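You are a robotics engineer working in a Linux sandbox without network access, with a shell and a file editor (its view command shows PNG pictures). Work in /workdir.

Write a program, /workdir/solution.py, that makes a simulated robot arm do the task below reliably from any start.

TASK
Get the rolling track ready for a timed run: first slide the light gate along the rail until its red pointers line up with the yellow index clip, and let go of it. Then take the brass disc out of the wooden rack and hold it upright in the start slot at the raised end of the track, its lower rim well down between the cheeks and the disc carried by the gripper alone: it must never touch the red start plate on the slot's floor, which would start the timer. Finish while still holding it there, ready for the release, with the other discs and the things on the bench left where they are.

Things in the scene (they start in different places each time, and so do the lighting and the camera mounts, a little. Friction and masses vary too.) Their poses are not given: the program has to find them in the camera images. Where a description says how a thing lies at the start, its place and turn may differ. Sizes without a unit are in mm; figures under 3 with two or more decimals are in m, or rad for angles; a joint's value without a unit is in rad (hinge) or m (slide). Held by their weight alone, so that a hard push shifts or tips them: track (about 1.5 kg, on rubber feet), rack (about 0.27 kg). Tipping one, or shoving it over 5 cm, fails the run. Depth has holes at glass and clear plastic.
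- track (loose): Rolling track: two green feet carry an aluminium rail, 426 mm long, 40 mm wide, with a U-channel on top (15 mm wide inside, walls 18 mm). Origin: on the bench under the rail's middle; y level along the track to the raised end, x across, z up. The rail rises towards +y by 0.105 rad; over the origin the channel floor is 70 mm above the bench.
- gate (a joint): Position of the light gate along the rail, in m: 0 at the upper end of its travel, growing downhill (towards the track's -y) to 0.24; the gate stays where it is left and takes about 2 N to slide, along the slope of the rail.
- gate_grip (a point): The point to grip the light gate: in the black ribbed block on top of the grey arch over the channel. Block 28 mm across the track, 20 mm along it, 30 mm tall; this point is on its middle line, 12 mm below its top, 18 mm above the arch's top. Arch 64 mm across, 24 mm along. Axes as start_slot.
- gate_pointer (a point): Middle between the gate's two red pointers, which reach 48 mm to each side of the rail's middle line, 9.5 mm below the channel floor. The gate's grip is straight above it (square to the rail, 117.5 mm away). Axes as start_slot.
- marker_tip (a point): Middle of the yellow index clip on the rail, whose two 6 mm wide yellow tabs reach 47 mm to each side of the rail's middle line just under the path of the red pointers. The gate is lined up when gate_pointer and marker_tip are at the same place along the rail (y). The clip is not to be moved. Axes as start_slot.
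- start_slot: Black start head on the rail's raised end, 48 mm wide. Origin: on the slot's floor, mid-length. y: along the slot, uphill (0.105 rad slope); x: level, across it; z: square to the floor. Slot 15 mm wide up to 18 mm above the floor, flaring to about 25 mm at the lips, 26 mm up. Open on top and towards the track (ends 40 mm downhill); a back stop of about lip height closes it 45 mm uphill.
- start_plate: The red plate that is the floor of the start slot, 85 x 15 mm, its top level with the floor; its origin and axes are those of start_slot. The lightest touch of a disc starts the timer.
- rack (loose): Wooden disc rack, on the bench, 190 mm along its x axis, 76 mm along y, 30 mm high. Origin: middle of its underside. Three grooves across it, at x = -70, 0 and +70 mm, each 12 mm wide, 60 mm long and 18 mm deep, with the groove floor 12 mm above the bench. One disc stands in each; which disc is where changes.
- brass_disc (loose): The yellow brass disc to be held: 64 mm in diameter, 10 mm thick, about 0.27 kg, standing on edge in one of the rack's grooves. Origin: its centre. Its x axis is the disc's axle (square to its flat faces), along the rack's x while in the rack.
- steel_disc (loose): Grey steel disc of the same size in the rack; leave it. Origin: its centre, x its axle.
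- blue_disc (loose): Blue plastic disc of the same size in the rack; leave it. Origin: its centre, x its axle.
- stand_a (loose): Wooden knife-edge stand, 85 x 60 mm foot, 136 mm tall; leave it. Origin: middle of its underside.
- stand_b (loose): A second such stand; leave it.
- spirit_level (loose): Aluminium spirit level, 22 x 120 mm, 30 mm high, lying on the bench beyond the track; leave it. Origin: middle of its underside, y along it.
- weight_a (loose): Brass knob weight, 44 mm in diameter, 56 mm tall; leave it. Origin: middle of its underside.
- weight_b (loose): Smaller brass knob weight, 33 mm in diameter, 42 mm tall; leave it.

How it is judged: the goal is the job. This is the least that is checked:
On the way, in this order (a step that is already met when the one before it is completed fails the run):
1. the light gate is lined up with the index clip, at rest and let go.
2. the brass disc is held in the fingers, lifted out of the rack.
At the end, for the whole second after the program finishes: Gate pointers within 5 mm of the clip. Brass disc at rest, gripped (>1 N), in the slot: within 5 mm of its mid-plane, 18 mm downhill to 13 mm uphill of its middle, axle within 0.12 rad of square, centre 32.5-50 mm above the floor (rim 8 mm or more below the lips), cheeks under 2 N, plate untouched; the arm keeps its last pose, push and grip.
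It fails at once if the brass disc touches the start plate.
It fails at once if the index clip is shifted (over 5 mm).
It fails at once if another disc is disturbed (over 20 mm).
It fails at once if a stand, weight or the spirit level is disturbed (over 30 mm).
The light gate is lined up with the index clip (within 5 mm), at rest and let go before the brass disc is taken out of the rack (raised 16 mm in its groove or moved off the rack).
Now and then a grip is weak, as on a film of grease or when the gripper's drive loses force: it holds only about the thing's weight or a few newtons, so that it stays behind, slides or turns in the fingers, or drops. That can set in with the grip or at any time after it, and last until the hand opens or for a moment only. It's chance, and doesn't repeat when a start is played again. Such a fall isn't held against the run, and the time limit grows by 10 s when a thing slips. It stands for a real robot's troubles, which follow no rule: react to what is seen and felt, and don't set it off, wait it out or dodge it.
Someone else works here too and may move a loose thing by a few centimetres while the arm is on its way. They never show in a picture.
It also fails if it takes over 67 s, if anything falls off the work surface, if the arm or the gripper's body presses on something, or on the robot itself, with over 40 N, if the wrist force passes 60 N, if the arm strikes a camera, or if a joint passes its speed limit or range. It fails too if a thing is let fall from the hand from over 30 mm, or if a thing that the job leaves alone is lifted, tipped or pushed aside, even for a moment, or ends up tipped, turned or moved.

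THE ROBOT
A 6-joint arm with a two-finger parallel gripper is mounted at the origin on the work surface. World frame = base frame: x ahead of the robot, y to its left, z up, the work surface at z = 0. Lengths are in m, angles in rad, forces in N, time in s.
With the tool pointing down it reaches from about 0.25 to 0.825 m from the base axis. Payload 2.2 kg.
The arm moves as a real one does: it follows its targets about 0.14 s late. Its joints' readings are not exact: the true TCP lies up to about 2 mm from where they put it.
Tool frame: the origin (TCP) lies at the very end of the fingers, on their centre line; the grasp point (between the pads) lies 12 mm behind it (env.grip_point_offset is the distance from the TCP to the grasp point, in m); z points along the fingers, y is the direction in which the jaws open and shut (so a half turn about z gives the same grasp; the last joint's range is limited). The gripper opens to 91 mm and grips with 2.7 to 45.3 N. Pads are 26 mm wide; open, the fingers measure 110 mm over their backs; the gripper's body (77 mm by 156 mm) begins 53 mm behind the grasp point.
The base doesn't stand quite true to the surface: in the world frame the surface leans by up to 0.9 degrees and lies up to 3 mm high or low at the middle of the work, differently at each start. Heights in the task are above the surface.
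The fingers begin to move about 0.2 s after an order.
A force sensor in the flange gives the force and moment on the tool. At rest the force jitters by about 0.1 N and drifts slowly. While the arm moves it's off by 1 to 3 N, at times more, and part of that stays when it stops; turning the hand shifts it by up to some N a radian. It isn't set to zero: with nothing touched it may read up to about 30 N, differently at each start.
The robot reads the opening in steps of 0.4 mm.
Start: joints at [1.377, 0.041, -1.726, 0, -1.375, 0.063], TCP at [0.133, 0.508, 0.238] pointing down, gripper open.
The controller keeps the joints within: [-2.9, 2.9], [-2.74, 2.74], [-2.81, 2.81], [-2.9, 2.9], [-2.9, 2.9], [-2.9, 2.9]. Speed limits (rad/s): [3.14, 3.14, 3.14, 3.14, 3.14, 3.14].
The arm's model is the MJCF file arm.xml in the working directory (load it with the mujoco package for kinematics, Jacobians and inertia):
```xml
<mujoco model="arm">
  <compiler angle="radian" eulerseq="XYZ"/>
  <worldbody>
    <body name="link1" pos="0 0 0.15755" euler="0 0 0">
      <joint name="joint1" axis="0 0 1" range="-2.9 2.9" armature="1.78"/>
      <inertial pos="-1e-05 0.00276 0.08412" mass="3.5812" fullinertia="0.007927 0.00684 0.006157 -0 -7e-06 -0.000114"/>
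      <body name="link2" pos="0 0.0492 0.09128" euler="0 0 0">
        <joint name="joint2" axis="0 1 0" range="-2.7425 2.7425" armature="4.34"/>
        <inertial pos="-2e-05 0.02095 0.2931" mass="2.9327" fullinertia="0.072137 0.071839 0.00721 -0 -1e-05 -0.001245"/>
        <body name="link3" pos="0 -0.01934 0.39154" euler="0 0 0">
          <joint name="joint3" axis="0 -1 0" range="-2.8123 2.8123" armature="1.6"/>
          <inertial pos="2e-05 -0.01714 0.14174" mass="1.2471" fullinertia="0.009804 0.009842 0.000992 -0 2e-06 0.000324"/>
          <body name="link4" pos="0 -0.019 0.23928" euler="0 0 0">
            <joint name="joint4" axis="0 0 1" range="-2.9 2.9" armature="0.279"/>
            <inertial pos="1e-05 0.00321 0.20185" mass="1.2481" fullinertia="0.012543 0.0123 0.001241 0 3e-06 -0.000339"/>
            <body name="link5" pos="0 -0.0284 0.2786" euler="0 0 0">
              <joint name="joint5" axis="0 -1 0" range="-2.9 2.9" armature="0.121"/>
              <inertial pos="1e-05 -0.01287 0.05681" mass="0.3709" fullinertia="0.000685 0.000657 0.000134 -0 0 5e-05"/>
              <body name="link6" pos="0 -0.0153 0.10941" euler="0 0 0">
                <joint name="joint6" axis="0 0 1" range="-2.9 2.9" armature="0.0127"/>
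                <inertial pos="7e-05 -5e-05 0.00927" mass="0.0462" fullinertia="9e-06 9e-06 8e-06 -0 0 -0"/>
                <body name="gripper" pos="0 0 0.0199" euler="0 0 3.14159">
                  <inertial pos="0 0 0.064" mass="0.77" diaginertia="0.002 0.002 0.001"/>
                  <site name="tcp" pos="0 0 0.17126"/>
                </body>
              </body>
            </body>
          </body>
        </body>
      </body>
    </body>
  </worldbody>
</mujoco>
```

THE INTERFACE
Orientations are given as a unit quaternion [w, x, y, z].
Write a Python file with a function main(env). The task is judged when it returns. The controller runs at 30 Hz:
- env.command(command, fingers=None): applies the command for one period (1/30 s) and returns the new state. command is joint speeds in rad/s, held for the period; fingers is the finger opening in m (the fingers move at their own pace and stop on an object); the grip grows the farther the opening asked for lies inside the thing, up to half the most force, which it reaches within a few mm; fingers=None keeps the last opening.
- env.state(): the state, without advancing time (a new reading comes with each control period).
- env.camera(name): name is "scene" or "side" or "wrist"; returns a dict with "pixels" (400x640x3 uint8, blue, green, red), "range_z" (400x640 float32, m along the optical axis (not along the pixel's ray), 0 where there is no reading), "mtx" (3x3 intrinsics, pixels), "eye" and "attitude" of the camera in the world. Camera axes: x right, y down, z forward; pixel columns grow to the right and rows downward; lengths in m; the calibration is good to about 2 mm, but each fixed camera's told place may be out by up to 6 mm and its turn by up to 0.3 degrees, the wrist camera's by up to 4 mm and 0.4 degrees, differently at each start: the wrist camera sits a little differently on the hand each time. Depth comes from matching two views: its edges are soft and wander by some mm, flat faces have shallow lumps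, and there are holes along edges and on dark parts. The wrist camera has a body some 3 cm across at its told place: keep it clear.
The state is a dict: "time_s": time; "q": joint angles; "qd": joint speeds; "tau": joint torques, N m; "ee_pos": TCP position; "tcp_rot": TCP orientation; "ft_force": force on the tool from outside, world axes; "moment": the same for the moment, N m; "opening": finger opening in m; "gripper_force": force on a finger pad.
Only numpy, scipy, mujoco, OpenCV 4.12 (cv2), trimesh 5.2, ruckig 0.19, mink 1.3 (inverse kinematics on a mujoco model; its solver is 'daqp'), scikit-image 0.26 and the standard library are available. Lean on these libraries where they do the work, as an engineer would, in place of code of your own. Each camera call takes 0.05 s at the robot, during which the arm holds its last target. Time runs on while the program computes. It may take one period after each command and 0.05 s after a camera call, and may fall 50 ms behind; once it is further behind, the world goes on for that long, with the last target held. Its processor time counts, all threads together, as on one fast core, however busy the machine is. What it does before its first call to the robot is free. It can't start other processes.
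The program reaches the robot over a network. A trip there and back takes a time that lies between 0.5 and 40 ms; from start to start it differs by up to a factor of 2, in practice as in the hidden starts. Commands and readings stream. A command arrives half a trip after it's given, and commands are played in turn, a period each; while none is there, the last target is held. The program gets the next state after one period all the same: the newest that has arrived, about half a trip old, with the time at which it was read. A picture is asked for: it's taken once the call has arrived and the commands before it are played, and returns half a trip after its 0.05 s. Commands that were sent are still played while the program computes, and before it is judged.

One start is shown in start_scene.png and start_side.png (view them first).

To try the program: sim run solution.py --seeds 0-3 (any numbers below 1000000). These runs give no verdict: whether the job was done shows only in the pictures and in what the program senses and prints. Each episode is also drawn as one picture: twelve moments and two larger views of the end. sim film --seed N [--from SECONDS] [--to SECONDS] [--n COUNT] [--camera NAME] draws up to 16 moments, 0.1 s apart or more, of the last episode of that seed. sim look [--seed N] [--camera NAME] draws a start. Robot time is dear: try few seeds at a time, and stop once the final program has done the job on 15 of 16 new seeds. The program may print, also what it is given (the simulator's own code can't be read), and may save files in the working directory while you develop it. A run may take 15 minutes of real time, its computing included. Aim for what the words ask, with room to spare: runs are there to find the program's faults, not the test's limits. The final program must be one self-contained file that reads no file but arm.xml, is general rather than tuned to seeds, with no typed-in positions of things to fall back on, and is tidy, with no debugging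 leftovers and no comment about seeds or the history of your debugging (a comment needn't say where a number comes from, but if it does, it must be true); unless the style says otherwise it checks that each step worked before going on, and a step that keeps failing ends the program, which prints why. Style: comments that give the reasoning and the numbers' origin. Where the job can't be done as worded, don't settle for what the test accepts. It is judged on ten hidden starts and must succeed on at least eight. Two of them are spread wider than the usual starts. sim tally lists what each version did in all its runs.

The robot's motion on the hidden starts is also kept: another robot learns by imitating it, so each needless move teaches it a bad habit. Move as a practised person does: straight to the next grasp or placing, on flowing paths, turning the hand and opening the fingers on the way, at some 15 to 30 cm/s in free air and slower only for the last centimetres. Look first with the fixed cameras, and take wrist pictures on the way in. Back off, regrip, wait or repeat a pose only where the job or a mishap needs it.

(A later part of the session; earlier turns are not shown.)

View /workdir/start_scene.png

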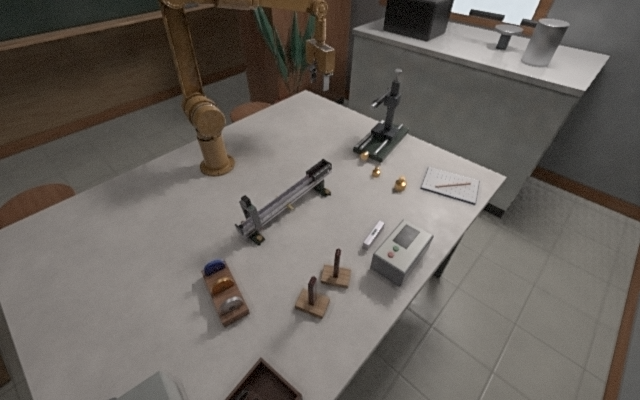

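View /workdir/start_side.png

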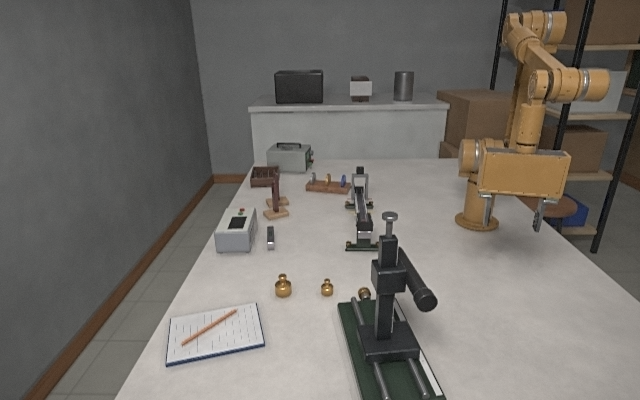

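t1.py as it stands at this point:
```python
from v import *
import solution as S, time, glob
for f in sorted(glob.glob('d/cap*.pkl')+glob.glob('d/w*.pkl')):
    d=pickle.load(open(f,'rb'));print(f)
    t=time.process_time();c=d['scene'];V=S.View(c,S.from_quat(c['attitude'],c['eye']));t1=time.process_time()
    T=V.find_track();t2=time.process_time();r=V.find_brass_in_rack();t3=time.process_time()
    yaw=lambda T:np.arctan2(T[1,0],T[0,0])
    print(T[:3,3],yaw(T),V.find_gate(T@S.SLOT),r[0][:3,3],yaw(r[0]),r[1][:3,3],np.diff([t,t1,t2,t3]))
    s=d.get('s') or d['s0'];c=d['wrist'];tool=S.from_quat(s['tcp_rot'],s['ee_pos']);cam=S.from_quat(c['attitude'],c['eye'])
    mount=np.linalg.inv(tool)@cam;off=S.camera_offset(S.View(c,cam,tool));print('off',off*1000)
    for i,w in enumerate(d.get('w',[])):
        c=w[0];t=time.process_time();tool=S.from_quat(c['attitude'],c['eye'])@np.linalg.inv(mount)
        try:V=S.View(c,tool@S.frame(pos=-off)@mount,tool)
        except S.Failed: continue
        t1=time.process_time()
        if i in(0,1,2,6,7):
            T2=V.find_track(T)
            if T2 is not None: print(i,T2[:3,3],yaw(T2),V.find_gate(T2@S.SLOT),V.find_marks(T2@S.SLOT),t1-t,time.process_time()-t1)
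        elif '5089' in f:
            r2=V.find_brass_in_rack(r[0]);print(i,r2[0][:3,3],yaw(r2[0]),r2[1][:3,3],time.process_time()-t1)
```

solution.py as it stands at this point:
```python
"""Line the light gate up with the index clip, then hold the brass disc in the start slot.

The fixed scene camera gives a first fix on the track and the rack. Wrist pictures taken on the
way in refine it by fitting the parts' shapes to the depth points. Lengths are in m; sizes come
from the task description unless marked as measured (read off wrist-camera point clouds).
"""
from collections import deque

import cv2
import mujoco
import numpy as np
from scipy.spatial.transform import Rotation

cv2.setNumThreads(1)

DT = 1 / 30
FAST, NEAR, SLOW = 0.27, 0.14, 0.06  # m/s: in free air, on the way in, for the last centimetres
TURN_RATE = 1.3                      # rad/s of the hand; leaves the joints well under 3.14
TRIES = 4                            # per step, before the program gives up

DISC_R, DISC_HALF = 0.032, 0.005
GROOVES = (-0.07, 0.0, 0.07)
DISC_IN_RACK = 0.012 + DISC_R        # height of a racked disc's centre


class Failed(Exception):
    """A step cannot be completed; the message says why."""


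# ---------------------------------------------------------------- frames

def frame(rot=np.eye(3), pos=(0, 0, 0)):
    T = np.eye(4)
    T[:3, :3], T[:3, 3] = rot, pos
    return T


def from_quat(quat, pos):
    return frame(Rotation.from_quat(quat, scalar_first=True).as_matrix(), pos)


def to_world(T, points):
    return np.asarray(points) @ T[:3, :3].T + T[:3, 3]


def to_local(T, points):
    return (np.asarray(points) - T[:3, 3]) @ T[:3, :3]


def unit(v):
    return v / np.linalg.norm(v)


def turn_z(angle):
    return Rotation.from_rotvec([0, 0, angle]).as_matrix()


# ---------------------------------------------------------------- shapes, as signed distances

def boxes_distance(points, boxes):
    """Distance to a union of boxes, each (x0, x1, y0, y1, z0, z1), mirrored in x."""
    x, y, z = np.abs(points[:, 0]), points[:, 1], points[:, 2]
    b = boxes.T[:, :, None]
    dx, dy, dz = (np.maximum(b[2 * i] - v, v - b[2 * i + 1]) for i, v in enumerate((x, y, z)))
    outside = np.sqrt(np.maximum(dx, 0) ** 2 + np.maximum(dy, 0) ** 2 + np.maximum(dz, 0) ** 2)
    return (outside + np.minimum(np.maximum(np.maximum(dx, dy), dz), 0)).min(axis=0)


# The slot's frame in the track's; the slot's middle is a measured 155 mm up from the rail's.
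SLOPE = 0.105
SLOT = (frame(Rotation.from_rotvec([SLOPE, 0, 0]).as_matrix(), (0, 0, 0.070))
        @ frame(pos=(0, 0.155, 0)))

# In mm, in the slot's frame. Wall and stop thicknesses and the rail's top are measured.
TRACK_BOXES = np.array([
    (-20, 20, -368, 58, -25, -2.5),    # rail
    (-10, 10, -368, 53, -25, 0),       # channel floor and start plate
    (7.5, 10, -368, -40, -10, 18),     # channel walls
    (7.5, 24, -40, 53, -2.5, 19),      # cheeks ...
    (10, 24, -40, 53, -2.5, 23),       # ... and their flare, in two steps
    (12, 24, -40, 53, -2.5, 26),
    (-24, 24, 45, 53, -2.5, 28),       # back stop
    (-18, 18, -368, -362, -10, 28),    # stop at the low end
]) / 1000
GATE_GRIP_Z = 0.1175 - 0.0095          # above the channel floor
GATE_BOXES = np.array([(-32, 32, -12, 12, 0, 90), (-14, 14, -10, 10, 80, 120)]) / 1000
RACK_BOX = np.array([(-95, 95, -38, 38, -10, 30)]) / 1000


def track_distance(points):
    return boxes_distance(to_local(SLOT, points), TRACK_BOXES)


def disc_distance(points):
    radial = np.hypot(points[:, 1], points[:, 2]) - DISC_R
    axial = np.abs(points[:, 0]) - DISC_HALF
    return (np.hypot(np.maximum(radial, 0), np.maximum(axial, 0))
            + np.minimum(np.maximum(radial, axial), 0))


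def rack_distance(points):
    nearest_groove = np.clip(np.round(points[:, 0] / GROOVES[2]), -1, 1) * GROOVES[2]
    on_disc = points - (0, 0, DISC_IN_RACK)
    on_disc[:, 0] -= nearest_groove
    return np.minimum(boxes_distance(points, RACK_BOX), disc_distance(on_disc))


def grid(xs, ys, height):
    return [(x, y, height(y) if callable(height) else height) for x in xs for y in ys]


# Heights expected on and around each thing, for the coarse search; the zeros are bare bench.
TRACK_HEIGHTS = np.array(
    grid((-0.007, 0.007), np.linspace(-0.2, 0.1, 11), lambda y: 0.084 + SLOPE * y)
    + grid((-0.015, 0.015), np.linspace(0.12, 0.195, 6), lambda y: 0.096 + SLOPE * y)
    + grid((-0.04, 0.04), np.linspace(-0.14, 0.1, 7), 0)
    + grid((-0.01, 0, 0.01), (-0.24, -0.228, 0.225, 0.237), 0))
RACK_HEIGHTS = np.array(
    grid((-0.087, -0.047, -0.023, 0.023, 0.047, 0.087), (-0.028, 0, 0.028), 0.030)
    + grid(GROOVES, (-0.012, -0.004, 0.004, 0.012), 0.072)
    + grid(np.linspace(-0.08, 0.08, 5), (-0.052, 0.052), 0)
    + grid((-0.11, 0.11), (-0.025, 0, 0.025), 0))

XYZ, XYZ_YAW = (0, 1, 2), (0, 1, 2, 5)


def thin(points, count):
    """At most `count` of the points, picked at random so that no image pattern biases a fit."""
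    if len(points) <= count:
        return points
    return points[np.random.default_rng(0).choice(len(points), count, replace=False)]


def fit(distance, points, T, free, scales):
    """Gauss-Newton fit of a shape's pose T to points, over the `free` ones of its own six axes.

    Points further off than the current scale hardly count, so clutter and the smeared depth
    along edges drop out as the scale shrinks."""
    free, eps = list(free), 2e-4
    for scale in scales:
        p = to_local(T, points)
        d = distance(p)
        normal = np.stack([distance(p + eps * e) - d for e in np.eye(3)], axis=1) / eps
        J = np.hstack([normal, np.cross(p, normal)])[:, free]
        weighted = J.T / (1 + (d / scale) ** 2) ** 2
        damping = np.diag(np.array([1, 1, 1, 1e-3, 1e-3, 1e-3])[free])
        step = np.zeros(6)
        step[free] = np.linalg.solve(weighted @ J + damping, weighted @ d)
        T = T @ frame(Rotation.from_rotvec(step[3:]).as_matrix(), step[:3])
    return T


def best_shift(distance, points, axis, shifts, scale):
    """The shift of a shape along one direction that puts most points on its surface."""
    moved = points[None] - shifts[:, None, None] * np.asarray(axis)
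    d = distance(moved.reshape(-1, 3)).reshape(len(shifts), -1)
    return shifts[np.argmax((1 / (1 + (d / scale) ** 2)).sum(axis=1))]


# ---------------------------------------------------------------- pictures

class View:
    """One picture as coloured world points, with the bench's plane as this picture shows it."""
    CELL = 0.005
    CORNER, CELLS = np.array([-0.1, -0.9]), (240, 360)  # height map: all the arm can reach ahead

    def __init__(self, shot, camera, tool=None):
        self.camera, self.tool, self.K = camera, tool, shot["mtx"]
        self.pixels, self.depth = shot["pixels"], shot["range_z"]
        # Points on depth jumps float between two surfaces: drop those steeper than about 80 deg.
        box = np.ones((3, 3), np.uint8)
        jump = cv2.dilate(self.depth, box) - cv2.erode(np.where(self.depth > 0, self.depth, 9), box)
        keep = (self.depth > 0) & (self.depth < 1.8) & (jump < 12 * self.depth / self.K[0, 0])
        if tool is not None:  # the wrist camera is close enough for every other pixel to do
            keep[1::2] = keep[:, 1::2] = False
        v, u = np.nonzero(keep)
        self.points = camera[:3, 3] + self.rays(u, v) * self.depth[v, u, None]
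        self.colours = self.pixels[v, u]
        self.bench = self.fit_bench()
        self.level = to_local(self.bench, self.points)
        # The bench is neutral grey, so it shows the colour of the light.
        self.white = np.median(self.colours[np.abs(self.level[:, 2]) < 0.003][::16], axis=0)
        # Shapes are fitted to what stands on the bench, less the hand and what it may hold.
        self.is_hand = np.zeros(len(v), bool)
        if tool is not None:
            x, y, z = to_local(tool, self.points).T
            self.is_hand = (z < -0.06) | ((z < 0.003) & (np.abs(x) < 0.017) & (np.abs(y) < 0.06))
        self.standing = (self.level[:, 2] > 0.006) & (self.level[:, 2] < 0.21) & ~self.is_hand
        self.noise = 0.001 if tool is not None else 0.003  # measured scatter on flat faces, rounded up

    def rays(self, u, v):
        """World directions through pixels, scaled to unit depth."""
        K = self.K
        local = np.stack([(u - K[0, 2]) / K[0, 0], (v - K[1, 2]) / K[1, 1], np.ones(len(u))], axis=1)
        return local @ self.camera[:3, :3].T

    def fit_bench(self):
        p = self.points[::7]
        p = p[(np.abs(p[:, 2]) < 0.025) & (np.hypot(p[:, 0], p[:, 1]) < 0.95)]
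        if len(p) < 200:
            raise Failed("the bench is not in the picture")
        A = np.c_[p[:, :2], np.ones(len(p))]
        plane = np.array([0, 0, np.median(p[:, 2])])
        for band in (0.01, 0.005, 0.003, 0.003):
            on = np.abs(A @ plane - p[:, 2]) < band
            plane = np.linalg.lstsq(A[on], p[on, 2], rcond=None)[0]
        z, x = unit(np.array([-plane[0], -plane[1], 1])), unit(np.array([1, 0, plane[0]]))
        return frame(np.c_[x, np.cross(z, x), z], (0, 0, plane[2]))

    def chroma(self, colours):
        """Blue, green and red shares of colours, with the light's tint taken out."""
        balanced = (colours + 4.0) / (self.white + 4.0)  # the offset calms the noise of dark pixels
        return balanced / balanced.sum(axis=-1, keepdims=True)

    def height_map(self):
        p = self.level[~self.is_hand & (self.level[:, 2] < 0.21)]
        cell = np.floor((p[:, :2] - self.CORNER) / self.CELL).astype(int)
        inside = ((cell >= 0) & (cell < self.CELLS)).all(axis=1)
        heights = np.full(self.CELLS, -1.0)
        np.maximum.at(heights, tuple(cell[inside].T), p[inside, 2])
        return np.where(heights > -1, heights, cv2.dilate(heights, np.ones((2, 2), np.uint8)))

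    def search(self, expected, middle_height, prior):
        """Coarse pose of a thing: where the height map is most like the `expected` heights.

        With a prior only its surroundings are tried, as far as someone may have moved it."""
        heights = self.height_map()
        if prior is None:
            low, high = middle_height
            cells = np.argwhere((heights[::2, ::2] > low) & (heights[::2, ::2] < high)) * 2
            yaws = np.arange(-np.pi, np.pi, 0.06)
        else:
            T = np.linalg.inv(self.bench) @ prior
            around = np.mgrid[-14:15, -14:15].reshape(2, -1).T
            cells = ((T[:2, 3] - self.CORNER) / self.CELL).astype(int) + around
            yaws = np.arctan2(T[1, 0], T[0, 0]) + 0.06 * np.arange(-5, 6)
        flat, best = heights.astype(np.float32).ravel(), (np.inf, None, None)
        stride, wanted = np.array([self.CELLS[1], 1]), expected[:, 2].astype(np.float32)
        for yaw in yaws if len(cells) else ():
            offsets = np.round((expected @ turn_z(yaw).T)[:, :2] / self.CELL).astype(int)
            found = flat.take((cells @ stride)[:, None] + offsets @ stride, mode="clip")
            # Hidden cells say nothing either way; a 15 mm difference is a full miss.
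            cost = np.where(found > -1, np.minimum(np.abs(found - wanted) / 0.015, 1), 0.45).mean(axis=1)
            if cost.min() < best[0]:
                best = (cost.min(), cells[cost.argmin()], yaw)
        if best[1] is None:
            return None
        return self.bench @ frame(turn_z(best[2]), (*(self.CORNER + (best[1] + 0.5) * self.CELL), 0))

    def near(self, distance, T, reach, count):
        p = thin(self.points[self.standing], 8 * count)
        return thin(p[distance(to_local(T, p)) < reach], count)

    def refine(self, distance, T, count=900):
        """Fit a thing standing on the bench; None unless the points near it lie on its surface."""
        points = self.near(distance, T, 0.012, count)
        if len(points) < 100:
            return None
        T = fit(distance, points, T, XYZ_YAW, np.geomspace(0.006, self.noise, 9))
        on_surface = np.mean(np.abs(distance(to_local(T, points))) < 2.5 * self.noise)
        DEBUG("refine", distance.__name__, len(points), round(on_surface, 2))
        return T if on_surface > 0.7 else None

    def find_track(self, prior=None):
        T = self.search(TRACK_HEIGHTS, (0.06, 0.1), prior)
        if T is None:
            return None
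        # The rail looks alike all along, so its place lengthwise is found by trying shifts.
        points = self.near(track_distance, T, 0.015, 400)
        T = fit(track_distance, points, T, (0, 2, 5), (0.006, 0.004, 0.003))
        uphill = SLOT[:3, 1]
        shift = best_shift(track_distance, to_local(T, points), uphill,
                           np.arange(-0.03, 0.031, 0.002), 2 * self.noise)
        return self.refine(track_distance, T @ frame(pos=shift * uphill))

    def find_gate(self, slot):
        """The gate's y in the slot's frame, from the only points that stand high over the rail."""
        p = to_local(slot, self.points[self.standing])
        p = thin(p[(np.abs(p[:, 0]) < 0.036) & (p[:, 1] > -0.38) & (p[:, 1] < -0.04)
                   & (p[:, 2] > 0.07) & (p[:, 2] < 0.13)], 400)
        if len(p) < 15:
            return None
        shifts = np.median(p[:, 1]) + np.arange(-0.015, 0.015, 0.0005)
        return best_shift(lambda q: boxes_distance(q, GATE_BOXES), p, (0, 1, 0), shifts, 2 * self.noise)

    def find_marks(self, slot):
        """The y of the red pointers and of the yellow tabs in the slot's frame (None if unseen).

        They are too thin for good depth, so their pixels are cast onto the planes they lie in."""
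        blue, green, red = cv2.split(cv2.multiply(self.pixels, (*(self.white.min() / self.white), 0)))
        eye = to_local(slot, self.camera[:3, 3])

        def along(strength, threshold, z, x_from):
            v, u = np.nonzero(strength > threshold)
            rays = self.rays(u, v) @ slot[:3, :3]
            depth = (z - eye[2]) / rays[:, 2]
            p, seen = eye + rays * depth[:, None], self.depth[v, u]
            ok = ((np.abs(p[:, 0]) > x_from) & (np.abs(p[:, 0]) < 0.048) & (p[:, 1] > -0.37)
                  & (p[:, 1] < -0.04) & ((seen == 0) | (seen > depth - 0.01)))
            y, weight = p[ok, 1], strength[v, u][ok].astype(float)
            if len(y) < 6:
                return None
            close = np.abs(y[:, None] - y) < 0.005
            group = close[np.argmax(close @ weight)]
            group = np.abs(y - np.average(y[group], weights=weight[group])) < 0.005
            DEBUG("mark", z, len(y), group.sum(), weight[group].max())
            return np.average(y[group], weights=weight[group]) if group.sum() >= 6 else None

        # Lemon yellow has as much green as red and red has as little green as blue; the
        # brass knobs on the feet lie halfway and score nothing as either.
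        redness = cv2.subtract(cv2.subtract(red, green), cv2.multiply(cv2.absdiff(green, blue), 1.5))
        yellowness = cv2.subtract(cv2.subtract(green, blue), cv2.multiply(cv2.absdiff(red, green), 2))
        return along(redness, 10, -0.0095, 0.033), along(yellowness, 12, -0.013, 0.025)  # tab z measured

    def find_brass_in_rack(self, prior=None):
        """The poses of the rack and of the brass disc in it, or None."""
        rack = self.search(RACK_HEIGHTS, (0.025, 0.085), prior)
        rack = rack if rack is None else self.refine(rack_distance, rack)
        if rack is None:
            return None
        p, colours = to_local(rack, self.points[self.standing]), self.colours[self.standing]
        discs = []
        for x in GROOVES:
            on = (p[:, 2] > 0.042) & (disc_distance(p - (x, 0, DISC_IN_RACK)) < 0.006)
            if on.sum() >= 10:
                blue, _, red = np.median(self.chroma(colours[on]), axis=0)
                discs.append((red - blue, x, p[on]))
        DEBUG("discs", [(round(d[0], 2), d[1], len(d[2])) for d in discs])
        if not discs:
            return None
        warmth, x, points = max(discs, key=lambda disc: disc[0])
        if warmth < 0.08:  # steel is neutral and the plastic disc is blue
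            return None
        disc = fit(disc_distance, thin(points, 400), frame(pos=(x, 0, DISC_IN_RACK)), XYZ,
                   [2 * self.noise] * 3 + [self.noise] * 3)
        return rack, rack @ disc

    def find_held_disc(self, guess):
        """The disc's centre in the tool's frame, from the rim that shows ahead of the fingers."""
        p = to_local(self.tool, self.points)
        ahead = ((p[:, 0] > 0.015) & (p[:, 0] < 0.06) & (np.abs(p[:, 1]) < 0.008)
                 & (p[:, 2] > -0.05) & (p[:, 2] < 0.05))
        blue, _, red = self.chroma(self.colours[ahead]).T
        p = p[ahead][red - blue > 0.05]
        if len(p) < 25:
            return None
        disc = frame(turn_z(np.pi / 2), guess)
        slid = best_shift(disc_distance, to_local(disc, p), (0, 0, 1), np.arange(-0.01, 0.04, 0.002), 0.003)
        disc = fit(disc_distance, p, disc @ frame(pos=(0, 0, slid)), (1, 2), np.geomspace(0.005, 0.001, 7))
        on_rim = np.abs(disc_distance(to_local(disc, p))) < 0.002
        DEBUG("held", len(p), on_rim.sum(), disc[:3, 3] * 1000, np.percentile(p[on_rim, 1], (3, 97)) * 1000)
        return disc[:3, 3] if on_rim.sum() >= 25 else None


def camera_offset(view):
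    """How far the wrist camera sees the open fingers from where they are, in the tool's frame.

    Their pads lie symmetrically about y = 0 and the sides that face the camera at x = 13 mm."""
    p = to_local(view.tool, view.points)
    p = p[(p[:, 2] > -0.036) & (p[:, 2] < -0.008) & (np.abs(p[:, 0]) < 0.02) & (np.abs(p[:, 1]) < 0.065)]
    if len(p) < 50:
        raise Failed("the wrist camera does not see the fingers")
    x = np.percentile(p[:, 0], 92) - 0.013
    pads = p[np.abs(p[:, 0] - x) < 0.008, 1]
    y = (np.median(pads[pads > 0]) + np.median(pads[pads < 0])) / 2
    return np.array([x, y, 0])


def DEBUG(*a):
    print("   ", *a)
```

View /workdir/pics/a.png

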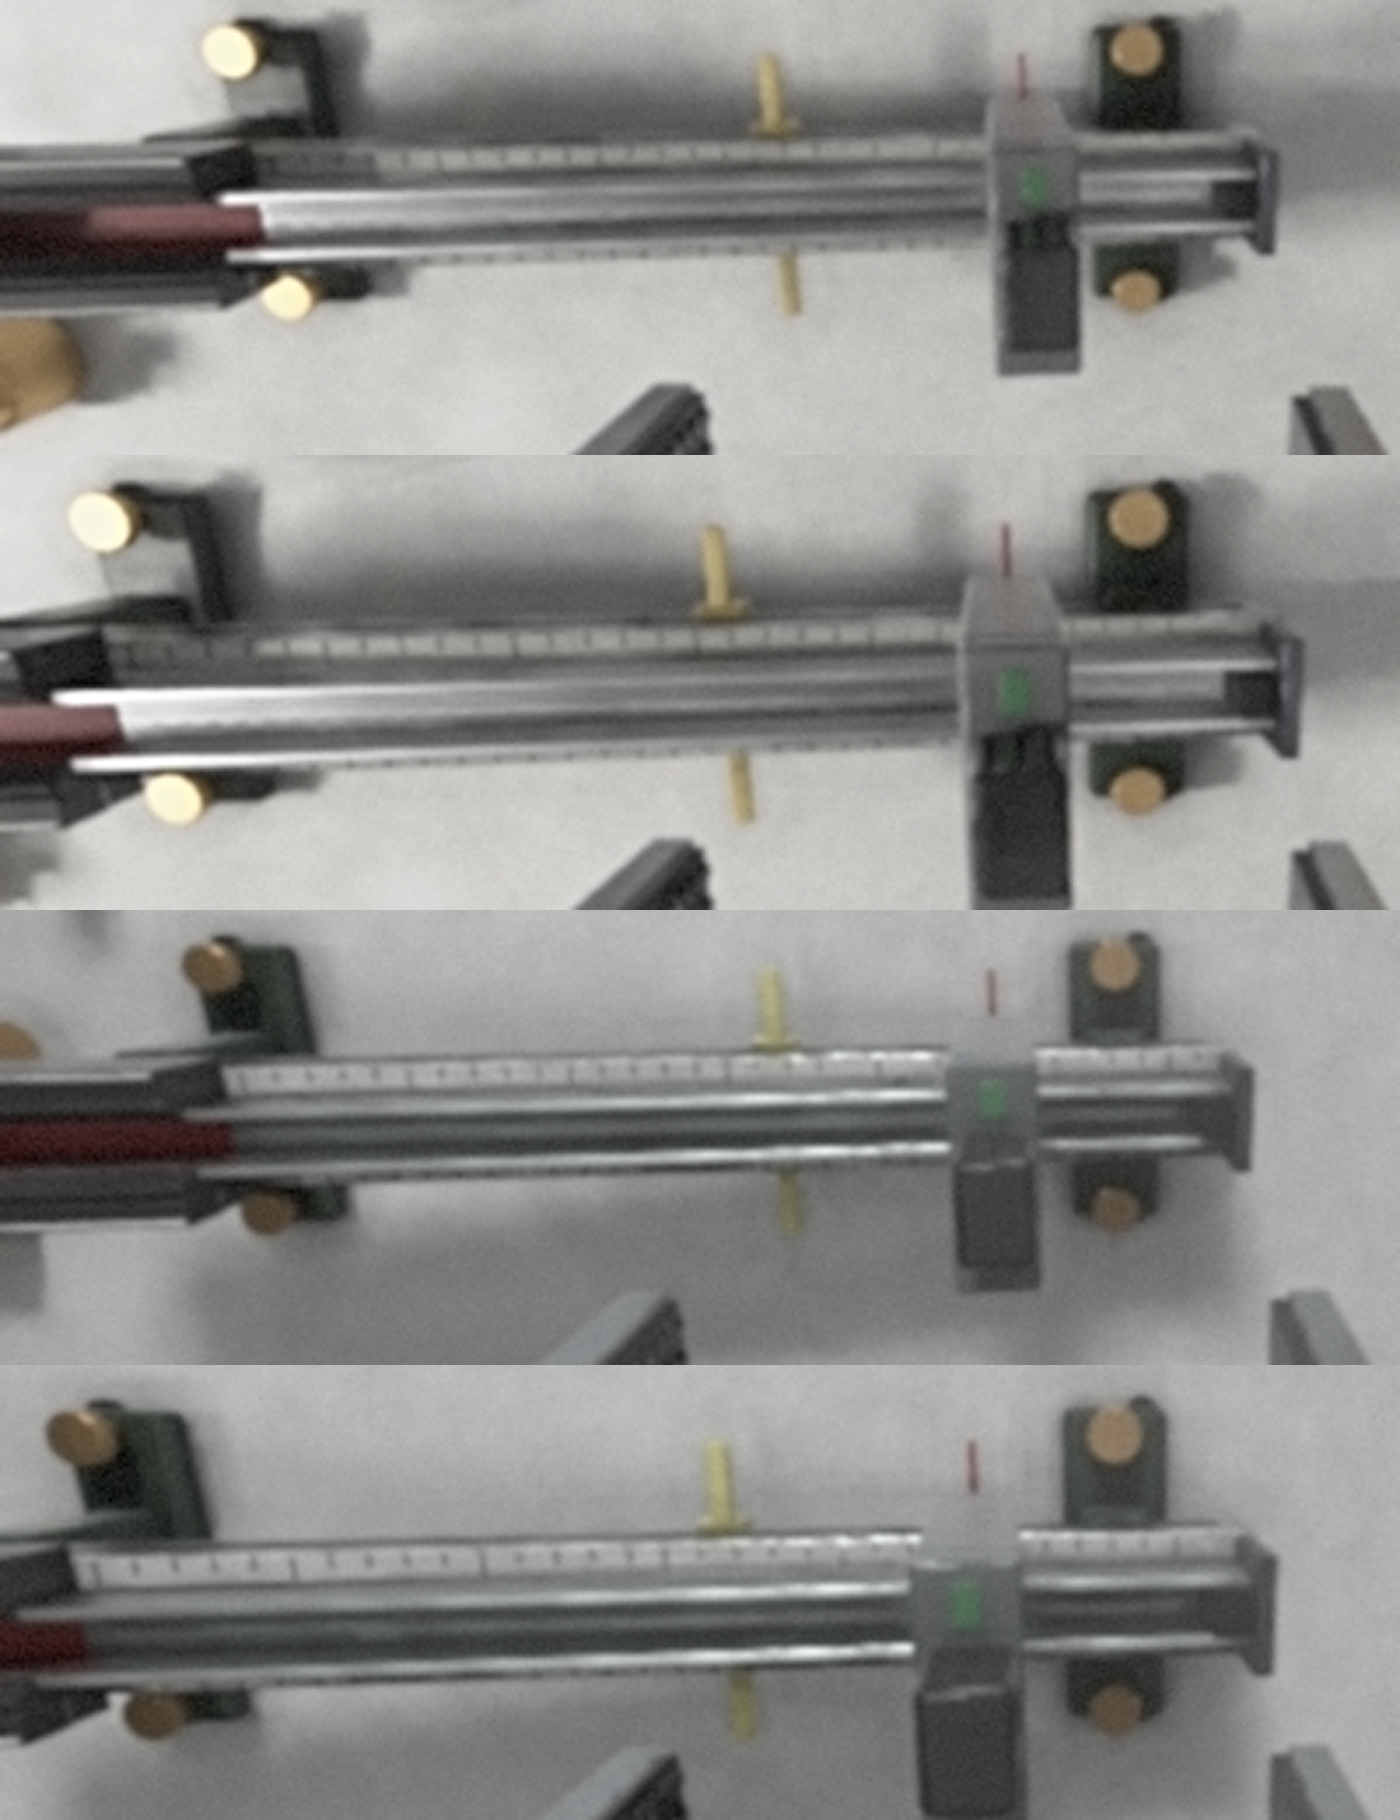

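```bash
cd /workdir; python - <<'E'
s=open('solution.py').read()
a=s.index('    def find_gate(');b=s.index('    def find_brass_in_rack')
s=s[:a]+'''    def find_gate(self, slot):
        """The gate's y in the slot's frame: that of its pointer, or failing that of its block."""
        p = to_local(slot, self.points[self.standing])
        p = p[(np.abs(p[:, 0]) < 0.025) & (p[:, 1] > -0.38) & (p[:, 1] < -0.04)
              & (p[:, 2] > 0.08) & (p[:, 2] < 0.13)]
        if len(p) < 10:
            return None
        top = p[p[:, 2] > 0.112]
        y = np.mean(np.percentile((top if len(top) >= 10 else p)[:, 1], (8, 92)))
        if self.tool is None:
            return y
        # The pointer shows between the arch's side and its own tip; red has little green.
        pointer = self.find_mark(slot, (0, -1, 1), (0.035, 0.046), (y - 0.008, y + 0.008), -0.0095, 0.003)
        DEBUG("gate", y, pointer)
        return y if pointer is None else pointer

    def find_clip(self, slot):
        """The clip's y in the slot's frame; its tabs lie a measured 13 mm below the floor."""
        return self.find_mark(slot, (-1, 1, 0), (0.026, 0.045), (-0.35, -0.06), -0.013, 0.006)

    def find_mark(self, slot, colour, x_range, y_range, z, width):
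        """The y of a thin coloured bar that sticks out from the rail's sides, or None.

        The bar is too thin for good depth, so the picture is resampled on the plane it lies in.
        It must stand out from what is just above and below it along the rail, over most of
        its length: the round brass knobs on the feet, much like it in colour, do not."""
        step, best = 0.0005, (0, None)
        ys = np.arange(y_range[0] - 2 * width, y_range[1] + 2 * width, step)
        third = round(width / step)
        ridge = np.r_[np.full(third // 2, -1.0), np.zeros(third // 4), np.ones(third + 1),
                      np.zeros(third // 4), np.full(third // 2, -1.0)]
        ridge = np.where(ridge > 0, ridge / (third + 1), ridge / (2 * (third // 2)))
        for side in (-1, 1):
            x, y = np.meshgrid(side * np.linspace(*x_range, 10), ys, indexing="ij")
            p = to_local(self.camera, to_world(slot, np.stack([x, y, np.full_like(x, z)], axis=-1)))
            uv = ((p / p[..., 2:]) @ self.K.T)[..., :2].astype(np.float32)
            sample = cv2.remap(self.pixels, uv, None, cv2.INTER_LINEAR, borderMode=cv2.BORDER_REPLICATE)
            seen = cv2.remap(self.depth, uv, None, cv2.INTER_NEAREST, borderValue=0.01)
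            score = cv2.filter2D((sample / self.white) @ colour, -1, ridge[None])
            score[(seen > 0) & (seen < p[..., 2] - 0.012)] = 0  # something is in front of the plane
            score = np.percentile(score, 35, axis=0) * ((ys >= y_range[0]) & (ys <= y_range[1]))
            peak = score.argmax()
            around = np.clip(score - score[peak] / 2, 0, None) * (np.abs(ys - ys[peak]) < width)
            if score[peak] > best[0]:
                best = (score[peak], np.average(ys, weights=around))
            DEBUG("mark", width, side, round(score[peak], 3), round(ys[peak], 4), round(score[np.abs(ys - ys[peak]) > width].max(), 3))
        return best[1] if best[0] > 0.04 else None

'''+s[b:]
a=s.index('def DEBUG')
s=s[:a]+'''# ---------------------------------------------------------------- motion

FINGERS_DOWN = np.diag([1.0, -1.0, -1.0])


class Bumped(Exception):
    """The hand met something it should not have."""


class Slipped(Exception):
    """The disc has moved in the fingers or left them."""


class Arm:
    """Moves the tool after a lead point that runs along straight lines at constant speed.

    Averaging the lead over the last half second rounds every corner and ramps every change of
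    speed, so that moves flow into each other and a goal can be changed on the way.
    A pose is (x, y, z, yaw, roll, pitch), with all angles zero for fingers straight down."""
    SMOOTHING = np.hanning(17)[1:-1] / np.hanning(17).sum()
    SETTLE = 0.7  # s: the averaging, the arm's 0.14 s lag and the network

    def __init__(self, env):
        self.model = mujoco.MjModel.from_xml_path("arm.xml")
        self.data = mujoco.MjData(self.model)
        self.env, self.state = env, env.state()
        self.q = np.array(self.state["q"])
        self.fingers = None
        self.watch = None  # called after every period; raises to break a move off
        self.forces = deque([np.array(self.state["ft_force"])], maxlen=3)
        self.lead = np.zeros(6)
        self.lead = self.pose_of(self.forward(self.q))
        self.trail = deque([self.lead] * len(self.SMOOTHING), maxlen=len(self.SMOOTHING))

    def forward(self, q):
        self.data.qpos[:] = q
        mujoco.mj_kinematics(self.model, self.data)
        return frame(self.data.site_xmat[0].reshape(3, 3), self.data.site_xpos[0])

    def inverse(self, T, q, iterations):
        """Damped Newton steps from q towards tool frame T, inside the joints' ranges."""
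        J = np.zeros((6, 6))
        low, high = self.model.jnt_range.T
        for _ in range(iterations):
            now = self.forward(q)
            mujoco.mj_comPos(self.model, self.data)
            mujoco.mj_jacSite(self.model, self.data, J[:3], J[3:], 0)
            error = np.r_[T[:3, 3] - now[:3, 3], Rotation.from_matrix(T[:3, :3] @ now[:3, :3].T).as_rotvec()]
            step = J.T @ np.linalg.solve(J @ J.T + 1e-4 * np.eye(6), error)
            q = np.clip(q + step / max(1, np.abs(step).max() / 0.3), low + 0.03, high - 0.03)
        return q

    @staticmethod
    def pose_of(T):
        """The pose for a tool frame, with the yaw that keeps the last joint within a half turn."""
        yaw, roll, pitch = Rotation.from_matrix(T[:3, :3] @ FINGERS_DOWN).as_euler("ZXY")
        bearing = np.arctan2(T[1, 3], T[0, 3])
        return np.r_[T[:3, 3], bearing + (yaw - bearing + np.pi) % (2 * np.pi) - np.pi, roll, pitch]

    @staticmethod
    def frame_of(pose):
        return frame(Rotation.from_euler("ZXY", pose[3:]).as_matrix() @ FINGERS_DOWN, pose[:3])

    @property
    def tool(self):
        return from_quat(self.state["tcp_rot"], self.state["ee_pos"])

    @property
    def goal(self):
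        return self.frame_of(self.lead)

    @property
    def force(self):
        return np.mean(self.forces, axis=0)

    def tick(self):
        self.trail.append(self.lead)
        wanted = self.inverse(self.frame_of(self.SMOOTHING @ np.array(self.trail)), self.q, 2)
        speed = (wanted - self.q) / DT
        speed /= max(1, np.abs(speed).max() / 2.4)  # rad/s; a margin under the joints' 3.14
        self.q = self.q + speed * DT
        self.state = self.env.command(speed, self.fingers)
        self.forces.append(np.array(self.state["ft_force"]))
        if self.watch:
            self.watch()

    def go(self, T, speed):
        """Run the lead to tool frame T. The hand itself arrives SETTLE later."""
        start, change = self.lead, self.pose_of(T) - self.lead
        duration = max(np.linalg.norm(change[:3]) / speed, np.linalg.norm(change[3:]) / TURN_RATE)
        for share in np.linspace(0, 1, max(1, round(duration / DT)) + 1)[1:]:
            self.lead = start + share * change
            self.tick()

    def hold(self, seconds):
        for _ in range(round(seconds / DT)):
            self.tick()

    def halt(self):
        """Drop the rest of the move and stay where the hand is now."""
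        self.watch = None
        self.lead = self.pose_of(self.tool)
        self.trail.extend([self.lead] * len(self.SMOOTHING))

    def guard(self, limit):
        """A watch for a force that differs from the present one by more than `limit`."""
        unloaded = self.force

        def watch():
            if np.linalg.norm(self.force - unloaded) > limit:
                raise Bumped
        return watch

    def close_on(self, width, squeeze):
        """Close the fingers on a thing and tell whether they stopped at its width."""
        self.fingers = width - squeeze
        openings = deque(maxlen=3)
        for _ in range(round(1.5 / DT)):
            self.tick()
            openings.append(self.state["opening"])
            if len(openings) == 3 and np.ptp(openings) < 0.0005 and openings[-1] < width + 0.004:
                break
        return abs(self.state["opening"] - width) < 0.004 and self.state["gripper_force"] > 0.5

    def open_to(self, opening, clear):
        """Open the fingers and wait until they are `clear` apart."""
        self.fingers = opening
        for _ in range(round(1.0 / DT)):
            self.tick()
            if self.state["opening"] > clear:
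                return


def hand_frame(pos, jaws, up):
    """The tool frame at pos that opens along `jaws` and points as nearly against `up` as it can."""
    x = unit(np.cross(up, jaws))
    return frame(np.c_[x, jaws, np.cross(x, jaws)], pos)


def backed(T, distance):
    """T drawn back along the fingers."""
    return T @ frame(pos=(0, 0, -distance))


# ---------------------------------------------------------------- the job

class Job:
    GATE_WIDTH, GATE_OPENING = 0.020, 0.056
    DISC_OPENING = 0.044  # 17 mm of room each side; the fingers' backs stay 33 mm off the next disc
    # The fingertips reach 4 mm past the disc's centre: that puts its weight under the pads and
    # leaves them 10 mm above the rack, and later 10 mm above the slot's lips.
    DISC_IN_HAND = np.array([0, 0, -0.004])
    # The middle of the allowed stretch; the rim is then 8.5 mm above the plate, 17.5 below the lips.
    DISC_IN_SLOT = np.array([0, -0.0025, 0.0405])
    # With the fingertips this high the disc clears the 136 mm stands and the hand's body the gate.
    CARRY_HEIGHT = 0.18

    def __init__(self, env):
        self.env, self.arm = env, Arm(env)
        shot, tool = env.camera("wrist"), self.arm.tool
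        told = from_quat(shot["attitude"], shot["eye"])
        self.told_mount = np.linalg.inv(tool) @ told
        self.mount = frame(pos=-camera_offset(View(shot, told, tool))) @ self.told_mount
        self.track = self.gate = self.clip = self.rack = self.disc = self.held = None

    @property
    def slot(self):
        return self.track @ SLOT

    @property
    def up(self):
        return self.track[:3, 2]

    def look(self, name="wrist"):
        shot = self.env.camera(name)
        told = from_quat(shot["attitude"], shot["eye"])
        DEBUG("look", name, round(self.arm.state["time_s"], 2))
        if name != "wrist":
            return View(shot, told)
        tool = told @ np.linalg.inv(self.told_mount)
        return View(shot, tool @ self.mount, tool)

    def survey(self):
        """First fix on the track, the gate, the rack and the brass disc, from the fixed cameras."""
        for name in ("scene", "side", "scene"):
            view = self.look(name)
            if self.gate is None:
                self.see_gate(view)
            if self.disc is None:
                self.see_rack(view)
            if self.gate is not None and self.disc is not None:
                return
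        raise Failed("the fixed cameras do not show the track with its gate and the racked brass disc")

    def see_track(self, view):
        track = view.find_track(self.track)
        if track is not None:
            self.track = track
            DEBUG("track", track[:3, 3], np.arctan2(track[1, 0], track[0, 0]))
        return track is not None

    def see_gate(self, view):
        gate = view.find_gate(self.slot) if self.see_track(view) else None
        if gate is None:
            return False
        self.gate = gate
        # The clip stays put on the rail, and is best measured while the pointer is off its tab.
        if view.tool is not None and (self.clip is None or abs(gate - self.clip) > 0.025):
            clip = view.find_clip(self.slot)
            self.clip = self.clip if clip is None else clip
        DEBUG("gate/clip", self.gate, self.clip)
        return True

    def see_rack(self, view):
        found = view.find_brass_in_rack(self.rack)
        if found is not None:
            self.rack, self.disc = found
            DEBUG("disc", self.disc[:3, 3], np.arctan2(self.rack[1, 0], self.rack[0, 0]))
        return found is not None

    def come_in(self, target, see, far, close, limit):
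        """Come in along the fingers to target(), which `see` updates from two pictures on the way.

        The hand trails the lead by 0.4 s, so the first picture is taken while it is still
        gliding towards the point `far` out, and the second as it passes below that point.
        `close` is the last distance at which it can still move sideways."""
        arm = self.arm
        arm.go(backed(target(), far), FAST)
        arm.hold(0.1)
        see(self.look())
        for _ in range(TRIES):
            aim = target()
            offset = np.linalg.norm(to_local(aim, arm.lead[:3])[:2])
            if offset > 0.012:  # it has been moved: get over it before going down
                arm.go(backed(aim, max(close, -to_local(aim, arm.lead[:3])[2])), NEAR)
            arm.go(backed(aim, close), NEAR)
            arm.hold(0.1)
            if see(self.look()) and np.linalg.norm(target()[:3, 3] - aim[:3, 3]) < 0.006:
                break
        else:
            return False
        arm.go(backed(target(), close - 0.003), NEAR)
        arm.watch = arm.guard(limit)
        try:
            arm.go(backed(target(), 0.015), NEAR * 0.7)
            arm.go(target(), SLOW)
            arm.hold(0.25)
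        except Bumped:
            print("Touched something on the way in; backing off.")
            arm.halt()
            return False
        arm.watch = None
        return True

    # ------------------------------------------------------------ step 1: the gate

    def gate_grip(self, y, side):
        """The tool frame that grips the gate when it is at y.

        The jaws close along the rail, so a pad pushes the gate and the camera looks from the
        side at pointer and tab together. The tips stay 9 mm above the arch."""
        slot = self.slot
        tips = to_world(slot, (0, y, GATE_GRIP_Z - 0.009))
        return hand_frame(tips, side * slot[:3, 1], slot[:3, 2])

    def wrist_angle(self, T):
        """Roughly the last joint's angle at tool frame T."""
        return np.arctan2(T[1, 3], T[0, 3]) - self.arm.pose_of(T)[3]

    def line_up_gate(self):
        arm = self.arm
        side = min((1, -1), key=lambda s: abs(self.wrist_angle(self.gate_grip(self.gate, s))))
        clear = 0.06  # takes the tips 39 mm above the block
        for _ in range(TRIES):
            arm.fingers = self.GATE_OPENING
            arrived = self.come_in(lambda: self.gate_grip(self.gate, side), self.see_gate, clear + 0.01, 0.035, 9)
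            if arrived and self.clip is not None and arm.close_on(self.GATE_WIDTH, 0.004):
                self.slide_gate()
            arm.open_to(self.GATE_OPENING, self.GATE_WIDTH + 0.006)
            arm.go(backed(arm.goal, clear), NEAR)
            # Checked once more on the way up, now that the fingers have let go.
            if self.see_gate(self.look()) and self.clip is not None and abs(self.gate - self.clip) < 0.0025:
                return
            print("The gate is not at the clip yet; trying again.")
        raise Failed("the index clip cannot be seen" if self.clip is None
                     else "the gate cannot be brought to the index clip")

    def slide_gate(self):
        """Slide the gripped gate to the clip, and make up for what the pointer then still lacks."""
        arm = self.arm
        # Closing has drawn the gate to the middle of the jaws.
        gap = self.clip - to_local(self.slot, arm.lead[:3])[1]
        arm.watch = arm.guard(14)  # sliding takes 2 N; much more would start to shove the track
        try:
            for _ in range(3):
                arm.go(frame(pos=gap * self.slot[:3, 1]) @ arm.goal, NEAR * 0.8)
                arm.hold(Arm.SETTLE - 0.1)
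                if not self.see_gate(self.look()):
                    break
                gap = self.clip - self.gate
                # A large gap means the gate has stayed behind, which calls for a new grip.
                if not 0.0015 < abs(gap) < 0.012:
                    break
        except Bumped:
            print("The gate resists; letting go.")
            arm.halt()
        arm.watch = None

    # ------------------------------------------------------------ step 2: the disc

    def disc_grip(self, side):
        """The tool frame that grips the racked disc by its faces, from above."""
        T = hand_frame(self.disc[:3, 3], side * self.disc[:3, 0], self.up)
        return T @ frame(pos=-self.DISC_IN_HAND)

    def slot_hold(self, side):
        """The tool frame that holds the disc in the slot, as it now sits in the fingers."""
        T = hand_frame(to_world(self.slot, self.DISC_IN_SLOT), side * self.slot[:3, 0], self.up)
        return T @ frame(pos=-(self.DISC_IN_HAND if self.held is None else self.held))

    def choose_sides(self):
        """Of the half turns that give the same grip, those at rack and slot with least turning."""
        def cost(sides):
            grip, hold = self.disc_grip(sides[0]), self.slot_hold(sides[1])
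            yaws = [self.arm.lead[3], self.arm.pose_of(grip)[3], self.arm.pose_of(hold)[3]]
            wrist = [self.wrist_angle(grip), self.wrist_angle(hold)]
            # 2.55 rad leaves room, within the joint's 2.9, for a thing that has been turned.
            return np.abs(np.diff(yaws)).sum() + 10 * (np.abs(wrist).max() > 2.55)
        return min(((1, 1), (1, -1), (-1, 1), (-1, -1)), key=cost)

    def travel(self, goal):
        """Head for goal, swinging wide of the gate if the straight way leads past it too low."""
        start, end = self.arm.lead, self.arm.pose_of(goal)
        gate = to_world(self.slot, (0, self.gate, GATE_GRIP_Z))
        way = (end - start)[:2]
        share = (gate - start[:3])[:2] @ way / max(way @ way, 1e-9)
        if not 0.05 < share < 0.95:
            return
        across = unit(np.array([way[1], -way[0]]))
        across *= -np.sign(across @ gate[:2])  # towards the robot, where the bench is clear
        via = start + share * (end - start)
        miss = (via[:2] - gate[:2]) @ across
        room = 0.11  # half the arch and half the disc, 66 mm, and a margin for the rounded corner
        if abs(miss) < room:
            via[:2] = gate[:2] + (room if miss > -0.05 else -room) * across
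            self.arm.go(Arm.frame_of(via), FAST)

    def at_carry_height(self, T):
        return frame(pos=self.up * (self.CARRY_HEIGHT - to_local(self.track, T[:3, 3])[2])) @ T

    def feel_disc(self):
        if self.arm.state["opening"] < 2 * DISC_HALF - 0.003:
            raise Slipped

    def see_disc(self, view):
        """Measure where the disc sits in the fingers; raises Slipped if it has moved or gone."""
        held = view.find_held_disc(self.DISC_IN_HAND)
        was = self.DISC_IN_HAND if self.held is None else self.held
        moved = np.inf if held is None else np.linalg.norm(held - was)
        if moved > (0.005 if self.held is None else 0.002):
            self.held = held
            raise Slipped
        if self.held is None:
            self.held = held

    def leave_gate(self):
        """Move level until the fingers are past the block, before sinking towards the rack."""
        arm = self.arm
        end = arm.pose_of(self.disc_grip(self.choose_sides()[0]))
        step = (end - arm.lead) * min(1, 0.09 / np.linalg.norm((end - arm.lead)[:2]))
        step[2] = 0
        arm.go(Arm.frame_of(arm.lead + step), FAST)

    def grip_disc(self, side):
        arm = self.arm
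        for _ in range(TRIES):
            arm.fingers = self.DISC_OPENING
            arrived = self.come_in(lambda: self.disc_grip(side), self.see_rack, 0.11, 0.055, 8)
            if arrived and arm.close_on(2 * DISC_HALF, 0.01):
                return
            arm.open_to(self.DISC_OPENING, 0.02)
            arm.go(backed(arm.goal, 0.06), NEAR)
        raise Failed("the brass disc cannot be gripped")

    def lift_disc(self):
        arm = self.arm
        self.held = None
        arm.watch = self.feel_disc
        arm.go(backed(arm.goal, 0.015), SLOW * 1.5)
        arm.go(backed(arm.goal, 0.045), NEAR)
        self.see_disc(self.look())
        arm.go(self.at_carry_height(arm.goal), FAST)

    # ------------------------------------------------------------ step 3: the slot

    def see_slot(self, view):
        self.see_disc(view)
        return self.see_track(view)

    def hold_in_slot(self, side):
        arm = self.arm
        self.travel(self.at_carry_height(self.slot_hold(side)))
        for _ in range(TRIES):
            # At `close` the rim is 12 mm above the lips.
            if self.come_in(lambda: self.slot_hold(side), self.see_slot, 0.06, 0.03, 6) and self.trim(side):
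                return
            arm.go(backed(arm.goal, 0.04), NEAR)
        raise Failed("the disc cannot be lowered into the slot")

    def trim(self, side):
        """See disc and slot in one picture, and nudge the disc if it is off its mark."""
        arm = self.arm
        arm.hold(Arm.SETTLE - 0.25)
        for _ in range(TRIES):
            view = self.look()
            if not self.see_slot(view):
                return False
            error = to_local(self.slot, to_world(view.tool, self.held)) - self.DISC_IN_SLOT
            DEBUG("error", error * 1000, arm.force)
            # The disc has 2.5 mm of play to each side, 15 mm along the slot and 8 mm in height.
            if np.all(np.abs(error) < (0.001, 0.006, 0.003)):
                return True
            arm.go(frame(pos=-self.slot[:3, :3] @ error) @ arm.goal, SLOW)
            arm.hold(Arm.SETTLE)
        return False

    def run(self):
        self.survey()
        self.line_up_gate()
        self.leave_gate()
        at_rack, at_slot = self.choose_sides()
        self.grip_disc(at_rack)
        self.lift_disc()
        self.hold_in_slot(at_slot)


def main(env):
    try:
        Job(env).run()
        print("Done: the gate is at the clip and the brass disc is held in the start slot.")
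    except Failed as why:
        print(f"Stopped: {why}.")


'''+s[a:]
open('solution.py','w').write(s)
E
sed -i 's/V.find_marks(T2@S.SLOT)/V.find_clip(T2@S.SLOT)/' t1.py; OMP_NUM_THREADS=1 python t1.py | grep -v -e refine -e discs | tail -n +13
cat > dev.py <<'E'
"""Development harness: runs solution.py and records what it sees and senses."""
import pickle, traceback, time, os, numpy as np
np.set_printoptions(precision=4,suppress=True,linewidth=150)
G={'__name__':'solution'}
exec(compile(open('/workdir/solution.py').read(),'solution.py','exec'),G)
class Rec:
    def __init__(s,env): s.env=env;s.log=[];s.shots=[];s.grip_point_offset=env.grip_point_offset
    def state(s): return s.env.state()
    def command(s,c,fingers=None):
        st=s.env.command(c,fingers);s.log.append((st,fingers,np.array(c)));return st
    def camera(s,n):
        c=s.env.camera(n);s.shots.append((n,len(s.log),c));return c
def main(env):
    r=Rec(env)
    try: G['main'](r)
    except Exception: print(traceback.format_exc())
    name='r%d'%int(r.shots[1][2]['eye'][0]*1e6%1e5);print('saved',name)
    pickle.dump((r.log,r.shots),open(f'/workdir/d/{name}.pkl','wb'))
E
```

```text
d/w4794.pkl
[ 0.4803  0.2216 -0.0037] 0.20138094939418183 -0.28579825400324654 [ 0.5784 -0.2888 -0.0025] -2.836886509308282 [ 0.5124 -0.3111  0.0402] [0.0232 0.0294 0.0382]
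off [-1.8574 -3.0095  0.    ]
    mark 0.003 -1 0.017 -0.283 0.005
    mark 0.003 1 0.037 -0.2835 0.009
    gate -0.28103992191652544 None
    mark 0.006 -1 0.065 -0.206 0.002
    mark 0.006 1 0.143 -0.2065 0.002
0 [0.4742 0.2261 0.0034] 0.18859336522852413 -0.28103992191652544 -0.20642817488609905 0.006627816999999925 0.01788417100000006
    mark 0.003 -1 0.0 -0.2975 0.0
    mark 0.003 1 0.025 -0.283 0.003
    gate -0.28354440222833344 None
    mark 0.006 -1 0.092 -0.2085 0.014
    mark 0.006 1 0.153 -0.2085 0.003
1 [0.4747 0.2258 0.0052] 0.18573278317006067 -0.28354440222833344 -0.20842962841255425 0.006604338000000043 0.018067441000000017
    mark 0.003 -1 0.0 -0.298 0.0
    mark 0.003 1 0.04 -0.2835 -0.0
    gate -0.2839973267407828 -0.28344802153499105
    mark 0.006 -1 0.111 -0.209 0.014
    mark 0.006 1 0.175 -0.2085 0.009
2 [0.4751 0.2255 0.0051] 0.18562684126206927 -0.28344802153499105 -0.20872397029568923 0.00659788700000008 0.018893461999999972
    mark 0.006 -1 0.0 -0.086 0.0
    mark 0.006 1 0.001 -0.0835 0.001
6 [0.4761 0.2267 0.0034] 0.18560234379904525 None None 0.006289216999999958 0.01755631000000002
    mark 0.006 -1 0.0 -0.362 0.0
    mark 0.006 1 0.0 -0.362 0.0
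7 [0.4767 0.2263 0.0032] 0.185870256662295 None None 0.006616877000000021 0.01508032799999992
d/w5089.pkl
[0.5019 0.1876 0.0111] -0.19523924607280874 -0.26369874143168937 [ 0.43   -0.2154  0.0079] 0.36477110880112706 [ 0.4961 -0.1914  0.0494] [0.017  0.0329 0.0394]
off [-2.4401  1.0262  0.    ]
    mark 0.003 -1 0.052 -0.2579 0.006
    mark 0.003 1 0.014 -0.2554 0.0
    gate -0.25540654427890347 -0.25796602332636687
    mark 0.006 -1 0.166 -0.175 0.006
    mark 0.006 1 0.157 -0.1745 0.003
0 [0.499  0.1904 0.0056] -0.1939051884478487 -0.25796602332636687 -0.17500289050601667 0.006752148000000124 0.017574599999999885
    mark 0.003 -1 0.0 -0.2724 -0.0
    mark 0.003 1 0.045 -0.2584 0.001
    gate -0.25840889011547 -0.25842589825637735
    mark 0.006 -1 0.142 -0.1775 0.027
    mark 0.006 1 0.145 -0.1775 0.004
1 [0.5009 0.1914 0.0081] -0.18634751853495873 -0.25842589825637735 -0.1775778903788705 0.006399248000000135 0.017163209999999873
    mark 0.003 -1 0.0 -0.2728 0.0
    mark 0.003 1 0.055 -0.2583 0.0
    gate -0.2587715681405842 -0.2583182702381991
    mark 0.006 -1 0.159 -0.178 0.031
    mark 0.006 1 0.165 -0.1775 0.009
2 [0.5012 0.1907 0.0082] -0.18909967163394287 -0.2583182702381991 -0.17773560001058564 0.00634073699999993 0.0189056620000001
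3 [ 0.4338 -0.2155  0.0024] 0.3793897632007283 [ 0.5    -0.19    0.0464] 0.013277414999999904
4 [ 0.434  -0.2159  0.0026] 0.3780789032920664 [ 0.4994 -0.1906  0.0465] 0.01332604500000012
5 [ 0.4335 -0.2154  0.0024] 0.38051015399858396 [ 0.4991 -0.1896  0.0464] 0.012301064000000084
    mark 0.006 -1 0.098 -0.1745 0.001
    mark 0.006 1 0.089 -0.1745 0.001
6 [0.5018 0.1899 0.0063] -0.17964708452016717 None -0.17432430747214728 0.006666618000000124 0.01850663099999994
    mark 0.006 -1 0.001 -0.103 0.001
    mark 0.006 1 0.001 -0.065 0.0
7 [0.5027 0.1897 0.0063] -0.18191356556601918 None None 0.006949687999999954 0.018628431
d/w6456.pkl
[0.6398 0.125  0.0002] -0.16541587769140945 -0.2889504038571886 [ 0.4078 -0.2554 -0.0057] 2.8813096548238417 [ 0.4084 -0.2555  0.0368] [0.0121 0.0298 0.0371]
off [-3.3643  0.2253  0.    ]
    mark 0.003 -1 0.0 -0.2995 -0.0
    mark 0.003 1 0.028 -0.285 0.003
    gate -0.28546454249786585 None
    mark 0.006 -1 0.118 -0.1995 0.023
    mark 0.006 1 0.147 -0.1995 0.004
1 [0.6407 0.1224 0.0021] -0.16088271991249578 -0.28546454249786585 -0.19942561047958254 0.005832646999999858 0.016996430000000062
    mark 0.003 -1 0.0 -0.2997 0.0
    mark 0.003 1 0.036 -0.2852 0.0
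    gate -0.2856552455601001 None
    mark 0.006 -1 0.145 -0.1995 0.034
    mark 0.006 1 0.167 -0.1995 0.008
2 [0.6409 0.1222 0.0021] -0.16391679862774203 -0.2856552455601001 -0.19964189092533538 0.005864147000000042 0.017679999999999918
    mark 0.003 -1 0.003 -0.2872 0.002
    mark 0.003 1 0.001 -0.2747 0.0
    gate -0.2817035238713502 None
    mark 0.006 -1 0.023 -0.1975 0.006
    mark 0.006 1 0.025 -0.197 0.006
6 [0.6436 0.1218 0.0004] -0.15447882319229161 -0.2817035238713502 None 0.00524807599999999 0.014099626000000143
    mark 0.003 -1 0.004 -0.2871 0.002
    mark 0.003 1 0.002 -0.2836 0.001
    gate -0.28312029233512626 None
    mark 0.006 -1 0.026 -0.198 0.007
    mark 0.006 1 0.023 -0.1985 0.008
7 [0.6429 0.1226 0.0003] -0.159253380584218 -0.28312029233512626 None 0.005234806000000036 0.01550580800000012
```

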